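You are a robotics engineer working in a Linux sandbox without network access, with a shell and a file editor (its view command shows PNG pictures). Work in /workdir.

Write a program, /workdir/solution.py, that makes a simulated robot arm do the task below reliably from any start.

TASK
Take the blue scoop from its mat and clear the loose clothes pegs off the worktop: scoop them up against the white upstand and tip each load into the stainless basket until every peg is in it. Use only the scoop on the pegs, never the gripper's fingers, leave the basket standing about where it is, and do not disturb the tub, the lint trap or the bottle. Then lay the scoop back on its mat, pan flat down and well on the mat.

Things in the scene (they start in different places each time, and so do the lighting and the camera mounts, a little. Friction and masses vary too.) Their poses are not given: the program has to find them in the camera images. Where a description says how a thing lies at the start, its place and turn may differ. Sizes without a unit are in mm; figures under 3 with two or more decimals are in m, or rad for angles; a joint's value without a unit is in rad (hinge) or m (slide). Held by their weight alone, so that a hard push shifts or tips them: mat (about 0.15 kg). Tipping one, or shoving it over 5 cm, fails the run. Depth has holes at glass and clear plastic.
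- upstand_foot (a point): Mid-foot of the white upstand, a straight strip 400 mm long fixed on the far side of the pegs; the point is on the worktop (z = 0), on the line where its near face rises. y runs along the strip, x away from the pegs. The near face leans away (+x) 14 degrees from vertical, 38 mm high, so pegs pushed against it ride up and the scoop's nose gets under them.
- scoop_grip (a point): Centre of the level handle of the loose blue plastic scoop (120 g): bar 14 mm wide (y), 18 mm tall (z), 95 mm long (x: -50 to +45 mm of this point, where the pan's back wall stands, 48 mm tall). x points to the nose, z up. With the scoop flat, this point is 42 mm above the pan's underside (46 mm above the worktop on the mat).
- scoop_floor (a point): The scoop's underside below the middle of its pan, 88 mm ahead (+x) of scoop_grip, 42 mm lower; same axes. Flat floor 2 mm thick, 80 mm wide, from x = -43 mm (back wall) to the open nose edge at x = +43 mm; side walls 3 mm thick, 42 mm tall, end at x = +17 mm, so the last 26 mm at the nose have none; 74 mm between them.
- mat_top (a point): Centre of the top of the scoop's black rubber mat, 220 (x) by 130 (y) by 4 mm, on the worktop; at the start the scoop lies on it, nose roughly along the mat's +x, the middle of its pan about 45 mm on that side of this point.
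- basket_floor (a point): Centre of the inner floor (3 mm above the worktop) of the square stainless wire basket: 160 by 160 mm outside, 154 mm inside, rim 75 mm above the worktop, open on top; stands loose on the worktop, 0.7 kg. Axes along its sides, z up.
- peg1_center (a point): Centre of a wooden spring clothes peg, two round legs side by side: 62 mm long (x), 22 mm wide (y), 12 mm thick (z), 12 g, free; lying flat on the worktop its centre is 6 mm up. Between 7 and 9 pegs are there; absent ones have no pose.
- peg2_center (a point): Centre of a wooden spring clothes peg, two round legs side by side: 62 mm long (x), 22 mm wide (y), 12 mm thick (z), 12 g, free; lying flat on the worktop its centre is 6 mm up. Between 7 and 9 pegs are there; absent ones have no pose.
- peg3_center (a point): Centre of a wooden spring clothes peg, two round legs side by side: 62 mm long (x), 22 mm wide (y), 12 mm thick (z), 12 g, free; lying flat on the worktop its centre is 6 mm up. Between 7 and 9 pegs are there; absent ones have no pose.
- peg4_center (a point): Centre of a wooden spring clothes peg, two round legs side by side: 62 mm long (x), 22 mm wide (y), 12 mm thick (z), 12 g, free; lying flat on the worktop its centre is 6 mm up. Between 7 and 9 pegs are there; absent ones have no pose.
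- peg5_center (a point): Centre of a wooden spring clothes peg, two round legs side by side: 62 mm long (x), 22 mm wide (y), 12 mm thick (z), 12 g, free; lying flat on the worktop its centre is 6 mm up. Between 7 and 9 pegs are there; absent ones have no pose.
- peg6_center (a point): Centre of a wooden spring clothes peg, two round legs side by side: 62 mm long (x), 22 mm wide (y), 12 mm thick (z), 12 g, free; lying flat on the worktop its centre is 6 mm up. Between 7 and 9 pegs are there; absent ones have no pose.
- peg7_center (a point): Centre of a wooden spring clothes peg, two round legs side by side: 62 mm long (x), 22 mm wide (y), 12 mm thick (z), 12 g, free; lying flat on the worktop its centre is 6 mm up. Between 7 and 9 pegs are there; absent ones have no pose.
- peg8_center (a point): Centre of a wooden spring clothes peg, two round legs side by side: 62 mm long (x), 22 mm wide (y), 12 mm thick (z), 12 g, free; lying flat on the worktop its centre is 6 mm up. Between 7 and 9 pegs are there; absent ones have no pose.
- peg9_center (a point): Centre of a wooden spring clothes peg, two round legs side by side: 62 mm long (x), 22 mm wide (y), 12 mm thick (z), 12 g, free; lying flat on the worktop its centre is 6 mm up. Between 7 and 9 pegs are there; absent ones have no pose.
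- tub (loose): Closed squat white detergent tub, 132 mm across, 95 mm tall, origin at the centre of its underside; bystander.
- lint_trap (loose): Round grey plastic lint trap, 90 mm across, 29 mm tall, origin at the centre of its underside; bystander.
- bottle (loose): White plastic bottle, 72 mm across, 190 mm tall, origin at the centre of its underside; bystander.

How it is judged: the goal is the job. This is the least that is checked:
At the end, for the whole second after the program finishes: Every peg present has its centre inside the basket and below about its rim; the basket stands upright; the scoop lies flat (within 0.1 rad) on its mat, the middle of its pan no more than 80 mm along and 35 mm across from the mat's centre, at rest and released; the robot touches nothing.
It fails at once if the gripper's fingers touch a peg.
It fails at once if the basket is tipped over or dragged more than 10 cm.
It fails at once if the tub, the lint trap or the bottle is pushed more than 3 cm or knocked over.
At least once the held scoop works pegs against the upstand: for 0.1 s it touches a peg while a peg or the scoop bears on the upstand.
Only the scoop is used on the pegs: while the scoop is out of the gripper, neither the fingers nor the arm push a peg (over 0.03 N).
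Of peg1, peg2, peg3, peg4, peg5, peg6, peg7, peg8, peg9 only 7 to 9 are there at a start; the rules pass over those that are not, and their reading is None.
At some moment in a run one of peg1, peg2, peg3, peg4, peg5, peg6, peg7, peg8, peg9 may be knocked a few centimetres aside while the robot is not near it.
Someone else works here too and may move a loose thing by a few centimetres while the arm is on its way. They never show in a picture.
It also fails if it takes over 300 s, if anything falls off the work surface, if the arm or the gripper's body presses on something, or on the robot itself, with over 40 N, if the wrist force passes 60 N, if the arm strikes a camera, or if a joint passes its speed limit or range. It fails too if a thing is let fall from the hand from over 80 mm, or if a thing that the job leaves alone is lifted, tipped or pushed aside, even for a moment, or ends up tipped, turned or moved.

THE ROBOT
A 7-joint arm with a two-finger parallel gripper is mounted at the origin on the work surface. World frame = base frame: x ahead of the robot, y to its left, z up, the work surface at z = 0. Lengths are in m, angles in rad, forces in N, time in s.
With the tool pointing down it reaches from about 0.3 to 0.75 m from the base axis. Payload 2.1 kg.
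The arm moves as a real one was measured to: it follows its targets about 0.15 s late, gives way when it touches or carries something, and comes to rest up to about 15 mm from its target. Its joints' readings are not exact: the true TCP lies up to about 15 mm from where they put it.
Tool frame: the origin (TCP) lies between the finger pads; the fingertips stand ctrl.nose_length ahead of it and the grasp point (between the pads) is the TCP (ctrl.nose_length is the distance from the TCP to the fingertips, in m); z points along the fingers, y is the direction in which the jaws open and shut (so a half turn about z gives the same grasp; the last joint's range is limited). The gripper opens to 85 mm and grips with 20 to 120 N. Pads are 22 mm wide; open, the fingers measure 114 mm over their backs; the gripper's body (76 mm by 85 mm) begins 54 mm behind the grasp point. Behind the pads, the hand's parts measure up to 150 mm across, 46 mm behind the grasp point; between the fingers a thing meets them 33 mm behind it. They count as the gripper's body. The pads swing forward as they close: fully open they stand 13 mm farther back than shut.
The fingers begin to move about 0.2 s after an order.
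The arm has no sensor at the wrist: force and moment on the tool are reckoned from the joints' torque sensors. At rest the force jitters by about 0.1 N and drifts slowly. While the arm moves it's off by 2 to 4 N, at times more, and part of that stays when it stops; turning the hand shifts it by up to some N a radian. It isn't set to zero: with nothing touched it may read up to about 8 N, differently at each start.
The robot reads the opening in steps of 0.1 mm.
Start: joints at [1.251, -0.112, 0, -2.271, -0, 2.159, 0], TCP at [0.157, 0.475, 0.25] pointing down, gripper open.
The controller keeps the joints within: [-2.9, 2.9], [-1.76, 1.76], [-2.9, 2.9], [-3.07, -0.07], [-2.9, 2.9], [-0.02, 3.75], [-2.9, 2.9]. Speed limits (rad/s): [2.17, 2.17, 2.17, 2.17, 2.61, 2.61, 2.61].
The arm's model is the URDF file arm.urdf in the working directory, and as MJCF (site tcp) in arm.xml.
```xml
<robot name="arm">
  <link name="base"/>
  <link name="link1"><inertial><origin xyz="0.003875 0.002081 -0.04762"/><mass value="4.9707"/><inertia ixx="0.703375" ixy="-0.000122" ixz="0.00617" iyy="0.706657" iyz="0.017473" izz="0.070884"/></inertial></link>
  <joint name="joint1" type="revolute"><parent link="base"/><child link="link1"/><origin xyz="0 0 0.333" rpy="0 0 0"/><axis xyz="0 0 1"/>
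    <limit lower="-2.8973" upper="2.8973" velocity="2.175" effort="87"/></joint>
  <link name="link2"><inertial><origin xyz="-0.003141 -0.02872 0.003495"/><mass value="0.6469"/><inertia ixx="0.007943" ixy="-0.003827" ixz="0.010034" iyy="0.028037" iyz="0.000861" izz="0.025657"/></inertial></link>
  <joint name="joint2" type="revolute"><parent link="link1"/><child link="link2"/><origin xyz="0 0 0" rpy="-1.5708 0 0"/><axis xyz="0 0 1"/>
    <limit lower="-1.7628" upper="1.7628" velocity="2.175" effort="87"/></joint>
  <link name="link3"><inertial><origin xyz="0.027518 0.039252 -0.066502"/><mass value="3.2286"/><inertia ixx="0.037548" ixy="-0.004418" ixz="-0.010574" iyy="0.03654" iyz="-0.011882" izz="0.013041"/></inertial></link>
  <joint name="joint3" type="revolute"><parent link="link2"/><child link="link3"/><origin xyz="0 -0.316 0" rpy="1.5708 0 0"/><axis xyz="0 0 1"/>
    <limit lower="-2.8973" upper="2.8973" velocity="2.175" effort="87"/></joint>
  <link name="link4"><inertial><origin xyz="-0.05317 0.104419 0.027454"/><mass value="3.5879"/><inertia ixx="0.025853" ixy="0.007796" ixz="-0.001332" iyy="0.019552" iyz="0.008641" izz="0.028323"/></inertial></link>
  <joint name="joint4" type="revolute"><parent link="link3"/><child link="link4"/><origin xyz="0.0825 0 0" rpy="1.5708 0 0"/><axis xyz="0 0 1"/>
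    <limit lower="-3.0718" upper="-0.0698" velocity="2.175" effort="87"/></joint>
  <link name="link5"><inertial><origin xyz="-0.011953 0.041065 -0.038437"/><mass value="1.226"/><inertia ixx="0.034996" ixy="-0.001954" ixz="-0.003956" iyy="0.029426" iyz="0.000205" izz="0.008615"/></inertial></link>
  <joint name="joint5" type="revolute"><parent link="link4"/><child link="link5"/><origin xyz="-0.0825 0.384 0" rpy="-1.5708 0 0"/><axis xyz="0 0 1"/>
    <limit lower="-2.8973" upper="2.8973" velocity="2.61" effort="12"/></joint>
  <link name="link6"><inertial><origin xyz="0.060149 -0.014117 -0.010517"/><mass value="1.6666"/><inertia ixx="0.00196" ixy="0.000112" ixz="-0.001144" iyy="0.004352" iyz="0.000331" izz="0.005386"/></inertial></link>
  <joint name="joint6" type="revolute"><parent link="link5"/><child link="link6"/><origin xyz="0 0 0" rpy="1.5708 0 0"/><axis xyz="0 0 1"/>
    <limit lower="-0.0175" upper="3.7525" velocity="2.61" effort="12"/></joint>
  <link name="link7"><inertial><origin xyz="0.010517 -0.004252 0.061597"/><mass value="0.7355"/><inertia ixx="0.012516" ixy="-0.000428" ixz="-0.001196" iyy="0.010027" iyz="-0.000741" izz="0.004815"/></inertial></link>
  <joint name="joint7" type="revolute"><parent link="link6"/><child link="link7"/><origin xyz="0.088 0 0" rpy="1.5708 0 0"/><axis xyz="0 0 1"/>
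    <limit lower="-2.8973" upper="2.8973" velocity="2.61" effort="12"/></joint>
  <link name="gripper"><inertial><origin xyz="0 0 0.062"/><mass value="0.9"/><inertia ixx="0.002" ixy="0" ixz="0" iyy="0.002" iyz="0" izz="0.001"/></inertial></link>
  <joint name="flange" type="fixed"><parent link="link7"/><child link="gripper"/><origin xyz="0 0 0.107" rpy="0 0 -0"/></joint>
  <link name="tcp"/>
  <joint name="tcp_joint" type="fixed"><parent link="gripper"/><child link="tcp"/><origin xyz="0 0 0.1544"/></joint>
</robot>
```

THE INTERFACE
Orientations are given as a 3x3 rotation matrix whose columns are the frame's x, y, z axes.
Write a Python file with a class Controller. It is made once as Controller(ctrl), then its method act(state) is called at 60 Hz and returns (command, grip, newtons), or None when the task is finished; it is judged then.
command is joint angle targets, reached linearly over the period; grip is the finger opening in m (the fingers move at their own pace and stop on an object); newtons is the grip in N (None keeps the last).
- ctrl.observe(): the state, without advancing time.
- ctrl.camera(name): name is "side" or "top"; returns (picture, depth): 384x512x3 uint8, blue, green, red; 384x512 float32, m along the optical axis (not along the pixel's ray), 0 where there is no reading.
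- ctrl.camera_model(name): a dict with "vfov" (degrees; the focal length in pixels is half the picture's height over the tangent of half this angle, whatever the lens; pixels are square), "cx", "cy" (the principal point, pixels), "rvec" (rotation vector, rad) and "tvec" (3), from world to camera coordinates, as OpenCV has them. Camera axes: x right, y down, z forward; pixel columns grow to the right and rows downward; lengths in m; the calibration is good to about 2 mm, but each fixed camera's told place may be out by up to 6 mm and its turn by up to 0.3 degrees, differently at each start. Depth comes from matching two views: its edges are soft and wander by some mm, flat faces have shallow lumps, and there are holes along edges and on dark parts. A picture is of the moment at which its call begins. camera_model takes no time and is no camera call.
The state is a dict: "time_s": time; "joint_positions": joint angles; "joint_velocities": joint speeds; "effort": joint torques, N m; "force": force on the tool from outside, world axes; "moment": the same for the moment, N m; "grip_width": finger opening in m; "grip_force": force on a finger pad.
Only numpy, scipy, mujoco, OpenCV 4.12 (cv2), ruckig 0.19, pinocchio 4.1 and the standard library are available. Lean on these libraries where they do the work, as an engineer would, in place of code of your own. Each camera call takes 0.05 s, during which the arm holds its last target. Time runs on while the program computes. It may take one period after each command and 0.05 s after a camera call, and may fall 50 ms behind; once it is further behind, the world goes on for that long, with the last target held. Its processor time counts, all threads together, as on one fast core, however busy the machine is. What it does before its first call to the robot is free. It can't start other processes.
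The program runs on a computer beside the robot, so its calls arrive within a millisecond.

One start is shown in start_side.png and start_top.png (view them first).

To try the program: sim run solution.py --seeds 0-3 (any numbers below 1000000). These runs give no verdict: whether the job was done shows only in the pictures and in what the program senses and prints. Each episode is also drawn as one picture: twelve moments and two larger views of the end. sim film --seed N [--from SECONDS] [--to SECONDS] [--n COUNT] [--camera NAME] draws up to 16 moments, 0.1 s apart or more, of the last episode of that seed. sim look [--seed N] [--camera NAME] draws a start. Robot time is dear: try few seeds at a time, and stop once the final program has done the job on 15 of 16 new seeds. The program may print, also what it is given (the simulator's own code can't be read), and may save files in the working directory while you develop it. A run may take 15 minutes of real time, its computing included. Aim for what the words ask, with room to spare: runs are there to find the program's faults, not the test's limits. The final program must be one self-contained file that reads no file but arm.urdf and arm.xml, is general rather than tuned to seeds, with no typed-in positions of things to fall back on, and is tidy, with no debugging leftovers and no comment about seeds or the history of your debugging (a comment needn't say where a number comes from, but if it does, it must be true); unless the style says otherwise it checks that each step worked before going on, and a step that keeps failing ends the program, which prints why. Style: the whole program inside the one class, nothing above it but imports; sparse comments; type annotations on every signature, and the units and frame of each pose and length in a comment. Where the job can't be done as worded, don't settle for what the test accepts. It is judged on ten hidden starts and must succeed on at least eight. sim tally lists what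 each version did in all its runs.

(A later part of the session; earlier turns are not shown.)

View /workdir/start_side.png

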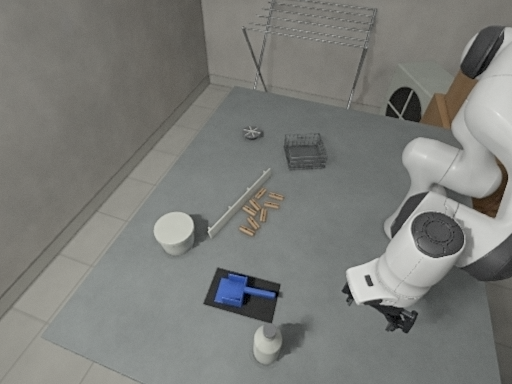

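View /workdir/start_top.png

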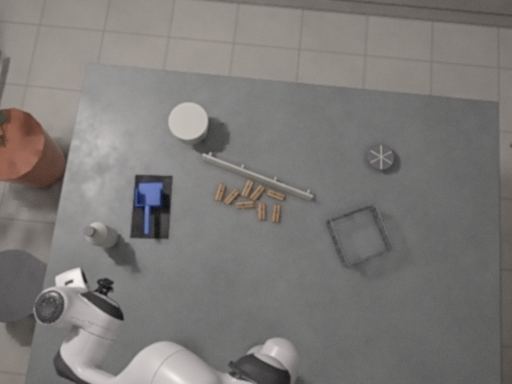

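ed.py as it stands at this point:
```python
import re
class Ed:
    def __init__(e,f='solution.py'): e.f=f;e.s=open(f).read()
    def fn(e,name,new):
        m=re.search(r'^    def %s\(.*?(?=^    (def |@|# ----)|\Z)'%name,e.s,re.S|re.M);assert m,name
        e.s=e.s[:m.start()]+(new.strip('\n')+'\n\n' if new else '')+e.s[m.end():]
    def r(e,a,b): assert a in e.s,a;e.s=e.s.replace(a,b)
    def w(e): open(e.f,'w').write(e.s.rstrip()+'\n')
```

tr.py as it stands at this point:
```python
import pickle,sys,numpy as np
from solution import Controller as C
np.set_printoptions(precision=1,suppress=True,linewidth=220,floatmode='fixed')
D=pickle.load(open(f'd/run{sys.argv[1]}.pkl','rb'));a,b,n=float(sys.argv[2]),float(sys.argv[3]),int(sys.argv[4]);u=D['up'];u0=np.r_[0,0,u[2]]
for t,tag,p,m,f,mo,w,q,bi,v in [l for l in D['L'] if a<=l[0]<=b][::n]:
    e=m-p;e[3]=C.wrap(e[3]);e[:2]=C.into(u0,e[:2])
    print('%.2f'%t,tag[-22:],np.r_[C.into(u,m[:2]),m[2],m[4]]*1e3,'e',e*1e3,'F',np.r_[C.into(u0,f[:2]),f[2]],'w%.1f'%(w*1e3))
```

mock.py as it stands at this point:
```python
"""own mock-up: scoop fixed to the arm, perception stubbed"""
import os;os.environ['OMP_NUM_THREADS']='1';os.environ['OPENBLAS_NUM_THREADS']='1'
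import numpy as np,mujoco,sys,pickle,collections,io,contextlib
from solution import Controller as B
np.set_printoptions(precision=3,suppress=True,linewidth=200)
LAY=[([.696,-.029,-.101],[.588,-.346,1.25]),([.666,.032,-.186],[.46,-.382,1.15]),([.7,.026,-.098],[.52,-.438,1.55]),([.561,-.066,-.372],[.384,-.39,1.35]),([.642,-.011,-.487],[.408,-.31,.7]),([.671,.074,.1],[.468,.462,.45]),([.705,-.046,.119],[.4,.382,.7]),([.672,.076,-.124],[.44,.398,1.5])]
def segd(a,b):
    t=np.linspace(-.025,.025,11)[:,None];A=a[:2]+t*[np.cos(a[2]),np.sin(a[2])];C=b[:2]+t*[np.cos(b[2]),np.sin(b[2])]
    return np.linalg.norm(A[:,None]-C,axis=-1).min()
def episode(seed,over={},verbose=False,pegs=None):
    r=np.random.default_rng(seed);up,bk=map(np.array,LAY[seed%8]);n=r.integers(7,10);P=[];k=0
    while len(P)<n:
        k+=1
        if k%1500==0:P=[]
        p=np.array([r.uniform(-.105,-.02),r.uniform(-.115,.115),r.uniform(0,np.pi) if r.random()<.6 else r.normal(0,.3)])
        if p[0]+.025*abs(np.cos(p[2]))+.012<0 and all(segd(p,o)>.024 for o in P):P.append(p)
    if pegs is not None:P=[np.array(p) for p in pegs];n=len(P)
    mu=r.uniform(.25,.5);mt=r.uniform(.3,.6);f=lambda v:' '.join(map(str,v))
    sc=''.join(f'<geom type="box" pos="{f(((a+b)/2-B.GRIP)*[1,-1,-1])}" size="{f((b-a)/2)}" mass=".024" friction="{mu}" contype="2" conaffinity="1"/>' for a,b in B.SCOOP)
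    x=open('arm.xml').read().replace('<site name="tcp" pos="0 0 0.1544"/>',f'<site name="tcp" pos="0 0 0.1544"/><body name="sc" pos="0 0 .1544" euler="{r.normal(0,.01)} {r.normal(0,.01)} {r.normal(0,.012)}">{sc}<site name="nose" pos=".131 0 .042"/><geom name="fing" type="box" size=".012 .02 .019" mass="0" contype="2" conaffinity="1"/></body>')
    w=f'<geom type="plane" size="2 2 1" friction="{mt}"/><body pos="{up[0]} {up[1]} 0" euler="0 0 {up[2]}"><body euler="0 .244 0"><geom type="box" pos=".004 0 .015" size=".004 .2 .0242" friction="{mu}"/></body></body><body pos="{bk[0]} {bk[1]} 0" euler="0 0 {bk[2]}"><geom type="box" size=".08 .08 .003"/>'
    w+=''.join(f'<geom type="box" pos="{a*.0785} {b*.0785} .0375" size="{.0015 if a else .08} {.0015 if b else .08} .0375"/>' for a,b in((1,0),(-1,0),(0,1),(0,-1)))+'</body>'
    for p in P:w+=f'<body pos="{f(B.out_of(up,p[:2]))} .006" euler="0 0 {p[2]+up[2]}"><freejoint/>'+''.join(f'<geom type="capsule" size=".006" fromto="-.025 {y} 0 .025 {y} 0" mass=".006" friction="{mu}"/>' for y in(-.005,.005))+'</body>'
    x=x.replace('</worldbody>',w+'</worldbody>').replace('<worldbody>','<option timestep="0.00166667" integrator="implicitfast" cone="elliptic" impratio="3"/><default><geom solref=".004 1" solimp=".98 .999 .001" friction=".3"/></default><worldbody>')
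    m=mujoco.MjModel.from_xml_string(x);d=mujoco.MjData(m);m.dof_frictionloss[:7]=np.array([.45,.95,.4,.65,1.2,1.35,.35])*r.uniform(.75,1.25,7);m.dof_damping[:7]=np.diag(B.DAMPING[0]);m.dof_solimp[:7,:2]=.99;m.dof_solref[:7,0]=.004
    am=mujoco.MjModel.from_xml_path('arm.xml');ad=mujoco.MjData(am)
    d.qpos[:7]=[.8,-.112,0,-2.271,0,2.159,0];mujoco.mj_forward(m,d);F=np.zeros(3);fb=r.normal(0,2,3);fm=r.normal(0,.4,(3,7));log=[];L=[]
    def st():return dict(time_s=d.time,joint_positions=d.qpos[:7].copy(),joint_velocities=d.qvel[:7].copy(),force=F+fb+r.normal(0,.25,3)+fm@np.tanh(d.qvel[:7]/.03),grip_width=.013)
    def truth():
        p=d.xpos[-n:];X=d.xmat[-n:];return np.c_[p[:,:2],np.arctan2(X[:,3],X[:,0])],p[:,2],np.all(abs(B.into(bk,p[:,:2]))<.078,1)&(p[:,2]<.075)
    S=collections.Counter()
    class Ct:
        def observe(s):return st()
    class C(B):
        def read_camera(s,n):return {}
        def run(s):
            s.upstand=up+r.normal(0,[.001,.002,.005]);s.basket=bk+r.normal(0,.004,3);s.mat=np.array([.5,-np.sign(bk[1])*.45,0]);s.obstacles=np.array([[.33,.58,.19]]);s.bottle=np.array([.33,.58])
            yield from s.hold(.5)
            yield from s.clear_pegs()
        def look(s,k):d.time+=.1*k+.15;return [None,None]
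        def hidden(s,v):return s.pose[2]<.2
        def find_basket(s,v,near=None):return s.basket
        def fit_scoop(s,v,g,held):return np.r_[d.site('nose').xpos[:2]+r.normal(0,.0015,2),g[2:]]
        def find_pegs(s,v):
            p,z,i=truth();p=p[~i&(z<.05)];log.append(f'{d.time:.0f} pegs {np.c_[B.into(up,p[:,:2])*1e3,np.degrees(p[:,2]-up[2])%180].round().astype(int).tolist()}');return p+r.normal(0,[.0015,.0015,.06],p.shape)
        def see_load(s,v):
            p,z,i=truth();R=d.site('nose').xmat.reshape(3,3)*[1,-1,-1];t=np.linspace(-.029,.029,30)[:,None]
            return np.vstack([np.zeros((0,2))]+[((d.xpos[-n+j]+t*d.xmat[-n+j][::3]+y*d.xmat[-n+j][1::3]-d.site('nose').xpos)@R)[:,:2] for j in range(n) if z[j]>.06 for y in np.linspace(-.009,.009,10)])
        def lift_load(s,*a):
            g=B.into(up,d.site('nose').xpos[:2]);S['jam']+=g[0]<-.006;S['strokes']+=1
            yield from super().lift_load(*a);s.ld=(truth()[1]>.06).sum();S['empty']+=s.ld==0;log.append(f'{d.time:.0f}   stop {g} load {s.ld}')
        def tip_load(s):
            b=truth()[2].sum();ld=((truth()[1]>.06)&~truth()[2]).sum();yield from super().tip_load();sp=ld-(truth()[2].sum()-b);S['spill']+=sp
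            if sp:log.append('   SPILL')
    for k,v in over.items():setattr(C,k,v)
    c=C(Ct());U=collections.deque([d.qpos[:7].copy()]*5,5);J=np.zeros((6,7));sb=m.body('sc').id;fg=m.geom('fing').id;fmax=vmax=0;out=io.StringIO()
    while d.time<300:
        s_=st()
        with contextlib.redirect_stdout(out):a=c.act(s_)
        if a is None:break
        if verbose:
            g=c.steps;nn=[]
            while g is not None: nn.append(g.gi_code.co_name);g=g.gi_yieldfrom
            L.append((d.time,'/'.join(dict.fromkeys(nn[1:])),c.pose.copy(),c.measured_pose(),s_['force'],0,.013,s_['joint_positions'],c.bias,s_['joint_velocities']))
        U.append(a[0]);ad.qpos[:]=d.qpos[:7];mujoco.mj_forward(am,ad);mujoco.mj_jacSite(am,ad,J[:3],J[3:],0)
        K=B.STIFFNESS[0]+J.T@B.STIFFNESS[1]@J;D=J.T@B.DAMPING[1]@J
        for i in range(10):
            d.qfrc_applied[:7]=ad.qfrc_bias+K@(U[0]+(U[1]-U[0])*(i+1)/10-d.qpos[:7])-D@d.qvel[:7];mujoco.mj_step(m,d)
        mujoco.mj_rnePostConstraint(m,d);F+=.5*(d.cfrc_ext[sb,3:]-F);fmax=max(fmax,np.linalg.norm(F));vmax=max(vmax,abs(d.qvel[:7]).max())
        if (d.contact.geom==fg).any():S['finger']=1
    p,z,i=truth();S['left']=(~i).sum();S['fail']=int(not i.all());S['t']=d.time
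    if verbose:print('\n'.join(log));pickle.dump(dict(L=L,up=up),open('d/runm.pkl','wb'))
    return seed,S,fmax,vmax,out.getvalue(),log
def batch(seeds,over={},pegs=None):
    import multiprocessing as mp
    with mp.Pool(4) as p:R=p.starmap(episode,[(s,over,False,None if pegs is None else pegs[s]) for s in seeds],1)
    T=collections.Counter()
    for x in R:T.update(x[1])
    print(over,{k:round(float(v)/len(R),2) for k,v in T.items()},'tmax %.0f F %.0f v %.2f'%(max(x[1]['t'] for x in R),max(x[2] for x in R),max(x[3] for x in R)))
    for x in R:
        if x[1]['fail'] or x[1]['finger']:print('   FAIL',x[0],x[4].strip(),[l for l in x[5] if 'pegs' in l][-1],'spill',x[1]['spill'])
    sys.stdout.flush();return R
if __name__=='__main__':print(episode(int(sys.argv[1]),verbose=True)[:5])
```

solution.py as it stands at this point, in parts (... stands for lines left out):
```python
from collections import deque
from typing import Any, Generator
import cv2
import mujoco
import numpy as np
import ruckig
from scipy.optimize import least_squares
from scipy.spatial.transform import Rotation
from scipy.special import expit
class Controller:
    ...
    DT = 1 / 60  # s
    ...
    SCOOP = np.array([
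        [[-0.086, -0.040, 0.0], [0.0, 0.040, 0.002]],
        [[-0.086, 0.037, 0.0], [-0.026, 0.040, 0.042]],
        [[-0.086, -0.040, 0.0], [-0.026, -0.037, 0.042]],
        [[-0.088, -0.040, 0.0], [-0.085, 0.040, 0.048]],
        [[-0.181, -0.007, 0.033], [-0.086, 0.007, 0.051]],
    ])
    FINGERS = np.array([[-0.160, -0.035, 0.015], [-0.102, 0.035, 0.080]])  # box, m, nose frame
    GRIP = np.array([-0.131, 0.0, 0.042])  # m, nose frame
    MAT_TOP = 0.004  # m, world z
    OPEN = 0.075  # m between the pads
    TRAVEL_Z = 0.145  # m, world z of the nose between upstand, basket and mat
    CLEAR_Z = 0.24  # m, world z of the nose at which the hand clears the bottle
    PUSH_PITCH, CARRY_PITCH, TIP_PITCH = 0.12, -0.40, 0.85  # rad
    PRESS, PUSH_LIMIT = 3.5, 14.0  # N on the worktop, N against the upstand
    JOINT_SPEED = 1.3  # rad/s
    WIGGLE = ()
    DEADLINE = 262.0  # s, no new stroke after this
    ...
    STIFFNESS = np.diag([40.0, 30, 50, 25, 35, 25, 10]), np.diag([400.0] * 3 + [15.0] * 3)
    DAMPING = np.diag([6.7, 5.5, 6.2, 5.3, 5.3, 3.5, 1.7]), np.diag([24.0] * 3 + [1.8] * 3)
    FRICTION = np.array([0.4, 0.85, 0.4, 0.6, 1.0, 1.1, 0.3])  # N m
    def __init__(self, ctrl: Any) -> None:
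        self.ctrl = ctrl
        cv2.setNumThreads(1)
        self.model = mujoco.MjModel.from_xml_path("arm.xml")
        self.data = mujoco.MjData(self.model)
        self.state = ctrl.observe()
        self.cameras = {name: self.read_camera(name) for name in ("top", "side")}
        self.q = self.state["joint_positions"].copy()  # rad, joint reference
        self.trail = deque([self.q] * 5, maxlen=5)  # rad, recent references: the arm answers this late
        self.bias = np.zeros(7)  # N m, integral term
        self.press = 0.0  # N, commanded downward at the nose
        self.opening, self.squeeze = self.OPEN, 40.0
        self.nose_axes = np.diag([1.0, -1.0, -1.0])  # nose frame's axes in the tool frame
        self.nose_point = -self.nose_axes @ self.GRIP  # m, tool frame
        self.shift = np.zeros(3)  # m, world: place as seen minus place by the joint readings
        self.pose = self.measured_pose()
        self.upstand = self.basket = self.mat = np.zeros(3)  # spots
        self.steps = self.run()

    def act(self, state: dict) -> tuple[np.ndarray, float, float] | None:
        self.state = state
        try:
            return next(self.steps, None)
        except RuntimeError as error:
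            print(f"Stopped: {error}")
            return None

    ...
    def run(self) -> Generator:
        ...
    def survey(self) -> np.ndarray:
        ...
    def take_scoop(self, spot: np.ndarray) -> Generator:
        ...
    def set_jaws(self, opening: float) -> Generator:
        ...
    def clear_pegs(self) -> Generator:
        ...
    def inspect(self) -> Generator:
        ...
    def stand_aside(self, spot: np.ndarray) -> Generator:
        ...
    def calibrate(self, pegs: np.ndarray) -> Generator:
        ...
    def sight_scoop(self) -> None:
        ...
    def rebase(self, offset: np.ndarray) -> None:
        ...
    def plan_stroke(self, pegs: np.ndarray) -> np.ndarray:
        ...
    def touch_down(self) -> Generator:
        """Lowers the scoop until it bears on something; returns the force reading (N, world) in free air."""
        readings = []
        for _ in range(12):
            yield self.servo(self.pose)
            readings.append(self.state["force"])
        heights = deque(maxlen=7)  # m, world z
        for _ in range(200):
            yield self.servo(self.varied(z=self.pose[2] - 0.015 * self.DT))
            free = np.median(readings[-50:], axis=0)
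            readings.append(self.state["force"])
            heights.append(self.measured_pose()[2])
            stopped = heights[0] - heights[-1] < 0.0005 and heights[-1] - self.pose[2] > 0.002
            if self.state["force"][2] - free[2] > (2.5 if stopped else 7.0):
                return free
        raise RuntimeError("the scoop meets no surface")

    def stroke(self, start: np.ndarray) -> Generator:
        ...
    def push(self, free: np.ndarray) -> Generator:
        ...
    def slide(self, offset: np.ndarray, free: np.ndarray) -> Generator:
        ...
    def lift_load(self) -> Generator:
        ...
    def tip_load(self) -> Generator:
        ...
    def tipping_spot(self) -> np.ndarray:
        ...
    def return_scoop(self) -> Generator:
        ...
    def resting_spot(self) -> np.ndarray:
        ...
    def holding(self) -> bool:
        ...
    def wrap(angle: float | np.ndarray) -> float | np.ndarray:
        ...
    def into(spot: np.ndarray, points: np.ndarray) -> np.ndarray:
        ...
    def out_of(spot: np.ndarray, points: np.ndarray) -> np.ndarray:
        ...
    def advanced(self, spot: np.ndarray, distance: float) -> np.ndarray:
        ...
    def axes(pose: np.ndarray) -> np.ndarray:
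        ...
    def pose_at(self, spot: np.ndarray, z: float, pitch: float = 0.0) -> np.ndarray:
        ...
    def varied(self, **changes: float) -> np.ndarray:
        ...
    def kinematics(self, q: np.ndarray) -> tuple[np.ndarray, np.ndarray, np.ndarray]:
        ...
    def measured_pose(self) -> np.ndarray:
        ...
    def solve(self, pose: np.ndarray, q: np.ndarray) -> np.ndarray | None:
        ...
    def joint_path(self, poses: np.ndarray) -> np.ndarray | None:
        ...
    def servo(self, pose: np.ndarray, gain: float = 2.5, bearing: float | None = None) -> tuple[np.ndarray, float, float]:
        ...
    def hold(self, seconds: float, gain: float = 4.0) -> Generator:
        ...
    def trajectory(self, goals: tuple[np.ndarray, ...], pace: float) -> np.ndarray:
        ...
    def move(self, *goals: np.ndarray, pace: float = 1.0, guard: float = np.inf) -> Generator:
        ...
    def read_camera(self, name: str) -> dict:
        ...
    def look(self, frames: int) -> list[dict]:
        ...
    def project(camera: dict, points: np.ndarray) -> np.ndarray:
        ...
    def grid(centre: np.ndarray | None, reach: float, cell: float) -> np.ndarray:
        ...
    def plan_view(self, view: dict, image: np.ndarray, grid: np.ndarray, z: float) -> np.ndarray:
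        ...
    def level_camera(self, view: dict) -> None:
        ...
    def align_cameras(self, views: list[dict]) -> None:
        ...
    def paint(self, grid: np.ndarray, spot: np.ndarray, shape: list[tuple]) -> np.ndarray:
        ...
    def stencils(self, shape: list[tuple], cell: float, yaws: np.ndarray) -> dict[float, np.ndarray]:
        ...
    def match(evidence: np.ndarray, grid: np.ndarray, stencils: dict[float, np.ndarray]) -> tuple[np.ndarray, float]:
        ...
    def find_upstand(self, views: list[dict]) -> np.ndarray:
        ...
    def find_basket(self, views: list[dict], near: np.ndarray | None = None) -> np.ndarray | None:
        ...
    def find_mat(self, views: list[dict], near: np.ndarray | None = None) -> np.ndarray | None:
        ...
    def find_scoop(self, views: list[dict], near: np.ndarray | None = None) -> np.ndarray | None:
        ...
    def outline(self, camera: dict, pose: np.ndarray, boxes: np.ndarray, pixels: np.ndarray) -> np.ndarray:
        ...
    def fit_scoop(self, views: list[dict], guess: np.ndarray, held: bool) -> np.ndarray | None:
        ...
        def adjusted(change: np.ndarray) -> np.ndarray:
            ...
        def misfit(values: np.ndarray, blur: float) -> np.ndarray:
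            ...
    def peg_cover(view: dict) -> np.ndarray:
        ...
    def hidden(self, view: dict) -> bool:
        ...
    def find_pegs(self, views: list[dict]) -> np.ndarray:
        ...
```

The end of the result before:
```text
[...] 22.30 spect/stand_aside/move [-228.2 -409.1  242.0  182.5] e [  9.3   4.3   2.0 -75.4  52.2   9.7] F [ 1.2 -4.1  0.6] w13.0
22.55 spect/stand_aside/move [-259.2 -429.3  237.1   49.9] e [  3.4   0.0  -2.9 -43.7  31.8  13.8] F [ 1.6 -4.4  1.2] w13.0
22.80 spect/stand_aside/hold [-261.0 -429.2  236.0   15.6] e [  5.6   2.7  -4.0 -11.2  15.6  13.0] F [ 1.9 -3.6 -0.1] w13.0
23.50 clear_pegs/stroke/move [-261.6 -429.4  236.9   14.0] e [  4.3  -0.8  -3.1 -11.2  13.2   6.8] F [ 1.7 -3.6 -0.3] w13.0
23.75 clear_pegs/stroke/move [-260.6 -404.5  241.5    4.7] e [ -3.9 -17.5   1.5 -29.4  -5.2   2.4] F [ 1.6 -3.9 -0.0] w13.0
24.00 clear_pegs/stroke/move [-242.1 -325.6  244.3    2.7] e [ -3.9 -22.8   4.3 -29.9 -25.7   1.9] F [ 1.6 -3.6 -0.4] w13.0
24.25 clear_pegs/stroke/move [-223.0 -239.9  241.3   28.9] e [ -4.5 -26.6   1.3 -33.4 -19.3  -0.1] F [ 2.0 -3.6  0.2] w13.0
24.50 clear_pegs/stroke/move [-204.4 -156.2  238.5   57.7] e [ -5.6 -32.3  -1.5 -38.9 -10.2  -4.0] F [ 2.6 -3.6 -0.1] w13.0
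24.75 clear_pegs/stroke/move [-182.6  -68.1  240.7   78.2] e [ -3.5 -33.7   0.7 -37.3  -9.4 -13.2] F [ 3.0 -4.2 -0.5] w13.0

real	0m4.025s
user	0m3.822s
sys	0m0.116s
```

```bash
cd /workdir; python - <<'E'
from ed import *
e=Ed('mock.py')
e.r('''<geom type="plane" size="2 2 1" friction="{mt}"/>''','''<geom type="plane" size="2 2 1" friction="{mt}" contype="0" conaffinity="1"/><geom type="plane" size="2 2 1" friction="{mt*.8}" contype="0" conaffinity="2" priority="1" solref=".015 1" solimp=".3 .95 .0004"/>''')
e.r('''    m=mujoco.MjModel.from_xml_string(x)''','''    x=x.replace('impratio="3"','impratio="1"');m=mujoco.MjModel.from_xml_string(x)''')
e.w()
e=Ed()
e.s=e.s.replace('self.state["force"]','self.force')
e.r('''        self.state = state
''','''        self.state = state
        self.force = 0.6 * self.force + 0.4 * state["force"]
''')
e.r('''        self.cameras =''','''        self.force = self.state["force"]  # N, world axes, smoothed
        self.cameras =''')
e.w()
E
python mock.py 0; python tr.py m 9 13 8; python -c "
from mock import *
batch(range(24))"
```

```text
1 pegs [[-100, 18, 88], [-98, 98, 163], [-50, 22, 166], [-45, -113, 32], [-64, -82, 42], [-71, -25, 34], [-31, 113, 66], [-102, -81, 38], [-51, 56, 1]]
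16   stop [-0.     0.116] load 2
27 pegs [[-100, 18, 88], [-50, 22, 166], [-45, -113, 32], [-64, -82, 42], [-71, -25, 34], [-102, -81, 38], [-51, 52, 173]]
36   stop [-0.001 -0.083] load 2
47 pegs [[-100, 18, 88], [-48, 31, 2], [-25, -148, 60], [-37, -11, 77], [-51, 54, 179]]
56   stop [-0.    -0.147] load 1
66 pegs [[-100, 18, 88], [-48, 31, 2], [-37, -11, 77], [-51, 54, 179]]
76   stop [-0.     0.044] load 3
87 pegs [[-29, -18, 61]]
96   stop [-0.    -0.019] load 1
108 pegs []
(0, Counter({'t': 107.500199700111, 'strokes': 5, 'jam': np.int64(0), 'empty': np.int64(0), 'spill': np.int64(0), 'left': np.int64(0), 'fail': 0}), np.float64(39.81475758418473), np.float64(1.7891233855848594), 'No peg is left on the worktop.\n')
9.00 pegs/stroke/touch_down [-147.5  114.7    2.0  119.2] e [ 0.9  0.2  1.0 -0.0 -0.8 -1.0] F [ 2.7 -4.6  0.6] w13.0
9.13 pegs/stroke/touch_down [-147.6  114.7    0.0  119.5] e [ 0.8  0.2  1.0 -1.1 -0.5 -0.7] F [ 1.6 -5.5  3.5] w13.0
9.27 pegs/stroke/touch_down [-147.1  114.9    0.0  117.7] e [ 1.4  0.4  3.0 -1.7 -2.3  0.2] F [ 2.0 -4.3  2.6] w13.0
9.40 clear_pegs/stroke/push [-146.7  115.0   -0.0  116.3] e [ 1.4  0.5  4.2 -2.1 -3.7  0.8] F [ 1.4 -5.0  4.2] w13.0
9.53 clear_pegs/stroke/push [-146.5  115.1   -0.0  115.9] e [-1.7  0.6  4.2 -2.1 -4.1  1.0] F [ 1.4 -4.7  4.0] w13.0
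9.67 clear_pegs/stroke/push [-143.0  115.7    0.2  113.6] e [-5.1  1.2  4.4 -0.1 -6.4  2.4] F [ 1.9 -4.2  3.1] w13.0
9.80 clear_pegs/stroke/push [-134.3  116.1    0.3  108.3] e [ -4.3   1.7   4.5   0.6 -11.7   5.2] F [ 1.7 -4.1  4.2] w13.0
9.93 clear_pegs/stroke/push [-125.0  116.1    0.3  103.6] e [ -3.1   1.8   4.6  -0.1 -16.4   7.7] F [ 1.2 -4.2  4.4] w13.0
10.07 clear_pegs/stroke/push [-116.8  115.9    0.4  103.8] e [ -2.8   1.6   4.6  -1.0 -16.2   9.0] F [ 1.2 -4.0  4.2] w13.0
10.20 clear_pegs/stroke/push [-108.8  115.6    0.4  106.5] e [ -2.8   1.4   4.7  -2.1 -13.5   9.6] F [ 2.0 -4.6  3.9] w13.0
10.33 clear_pegs/stroke/push [-100.9  115.4    0.4  109.7] e [ -2.9   1.3   4.7  -3.3 -10.3  10.2] F [ 1.5 -4.1  3.4] w13.0
10.47 clear_pegs/stroke/push [-93.1 115.2   0.4 112.5] e [-3.1  1.2  4.7 -4.5 -7.5 10.7] F [ 1.6 -4.0  4.3] w13.0
10.60 clear_pegs/stroke/push [-85.3 115.1   0.5 114.6] e [-3.3  1.2  4.7 -5.5 -5.4 11.5] F [ 1.0 -4.3  3.9] w13.0
10.73 clear_pegs/stroke/push [-77.3 115.0   0.5 115.7] e [-3.4  1.1  4.7 -5.9 -4.3 11.8] F [ 1.3 -4.2  4.2] w13.0
10.87 clear_pegs/stroke/push [-69.2 114.7   0.4 115.7] e [-3.2  0.8  4.7 -4.8 -4.3 10.0] F [ 1.2 -4.0  3.6] w13.0
11.00 clear_pegs/stroke/push [-61.1 114.3   0.3 115.3] e [-3.1  0.6  4.6 -3.3 -4.7  7.4] F [ 1.3 -3.6  3.9] w13.0
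11.13 clear_pegs/stroke/push [-53.1 114.2   0.2 114.9] e [-3.1  0.5  4.5 -2.1 -5.1  4.9] F [ 0.9 -4.2  3.6] w13.0
11.27 clear_pegs/stroke/push [-45.2 114.0   0.1 114.6] e [-3.2  0.4  4.4 -1.2 -5.4  2.9] F [ 1.2 -3.8  3.9] w13.0
11.40 clear_pegs/stroke/push [-37.3 114.0   0.1 114.4] e [-3.3  0.4  4.4 -0.7 -5.6  1.7] F [ 1.3 -4.5  3.3] w13.0
11.53 clear_pegs/stroke/push [-29.3 113.9   0.1 114.2] e [-3.3  0.5  4.4 -0.0 -5.8  1.3] F [ 0.9 -4.6  3.2] w13.0
11.67 clear_pegs/stroke/push [-21.5 113.9   0.1 114.1] e [-2.1  0.4  4.4 -0.1 -5.9  1.4] F [ 1.1 -4.0  4.8] w13.0
11.80 clear_pegs/stroke/push [-16.4 113.7   0.1 115.4] e [-1.9  0.4  4.3 -0.9 -4.6  1.7] F [ 1.1 -4.0  4.1] w13.0
11.93 clear_pegs/stroke/push [-12.2 113.7   0.1 114.9] e [-1.4  0.3  4.4 -2.2 -5.1  2.0] F [ 1.7 -4.4  2.5] w13.0
12.07 clear_pegs/stroke/push [ -8.4 113.7   0.1 114.3] e [-1.0  0.4  4.3 -3.1 -5.7  2.3] F [ 1.3 -4.0  3.4] w13.0
12.20 clear_pegs/stroke/push [ -4.9 113.8   0.1 114.4] e [-0.9  0.5  4.3 -3.3 -5.6  2.5] F [ 1.1 -4.4  3.5] w13.0
12.33 clear_pegs/stroke/push [ -1.4 113.8   0.1 114.4] e [-0.6  0.5  4.3 -2.6 -5.6  2.4] F [ 1.0 -4.4  4.0] w13.0
12.47 clear_pegs/stroke/push [ -0.3 113.8  -0.0 119.4] e [-2.9  0.5  4.2 -2.3 -0.6  1.3] F [-1.5 -4.0  4.9] w13.0
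12.60 clear_pegs/stroke/push [ -0.3 113.8  -0.0 124.9] e [-6.3  0.6  4.2 -2.4  4.9  0.1] F [-4.2 -3.8  6.1] w13.0
12.73 lear_pegs/stroke/slide [ -0.3 113.8   0.0 130.0] e [-7.8  0.6  4.3 -2.4 10.0 -1.0] F [-7.6 -3.3  6.4] w13.0
12.87 lear_pegs/stroke/slide [ -0.3 113.8   0.0 130.3] e [-4.7  0.4  4.3 -2.4 10.3 -1.1] F [-3.6 -3.7  4.4] w13.0
multiprocessing.pool.RemoteTraceback: 
"""
Traceback (most recent call last):
  File "/workdir/mock.py", line 59, in episode
    with contextlib.redirect_stdout(out):a=c.act(s_)
                                           ~~~~~^^^^
  File "/workdir/solution.py", line 71, in act
    return next(self.steps, None)
  File "/workdir/mock.py", line 39, in run
    yield from s.clear_pegs()
  File "/workdir/solution.py", line 140, in clear_pegs
    yield from self.stroke(self.plan_stroke(pegs))
                           ~~~~~~~~~~~~~~~~^^^^^^
  File "/workdir/solution.py", line 194, in plan_stroke
    start = np.array([(centres[:, 0] - half_x)[met].min() - 0.02, lanes[best]])
                      ~~~~~~~~~~~~~~~~~~~~~~~~~~~~~~~~~^^
ValueError: zero-size array to reduction operation minimum which has no identity
"""

The above exception was the direct cause of the following exception:

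Traceback (most recent call last):
  File "<string>", line 3, in <module>
    batch(range(24))
    ~~~~~^^^^^^^^^^^
  File "/workdir/mock.py", line 76, in batch
    with mp.Pool(4) as p:R=p.starmap(episode,[(s,over,False,None if pegs is None else pegs[s]) for s in seeds],1)
                           ~~~~~~~~~^^^^^^^^^^^^^^^^^^^^^^^^^^^^^^^^^^^^^^^^^^^^^^^^^^^^^^^^^^^^^^^^^^^^^^^^^^^^^
ValueError: zero-size array to reduction operation minimum which has no identity
```

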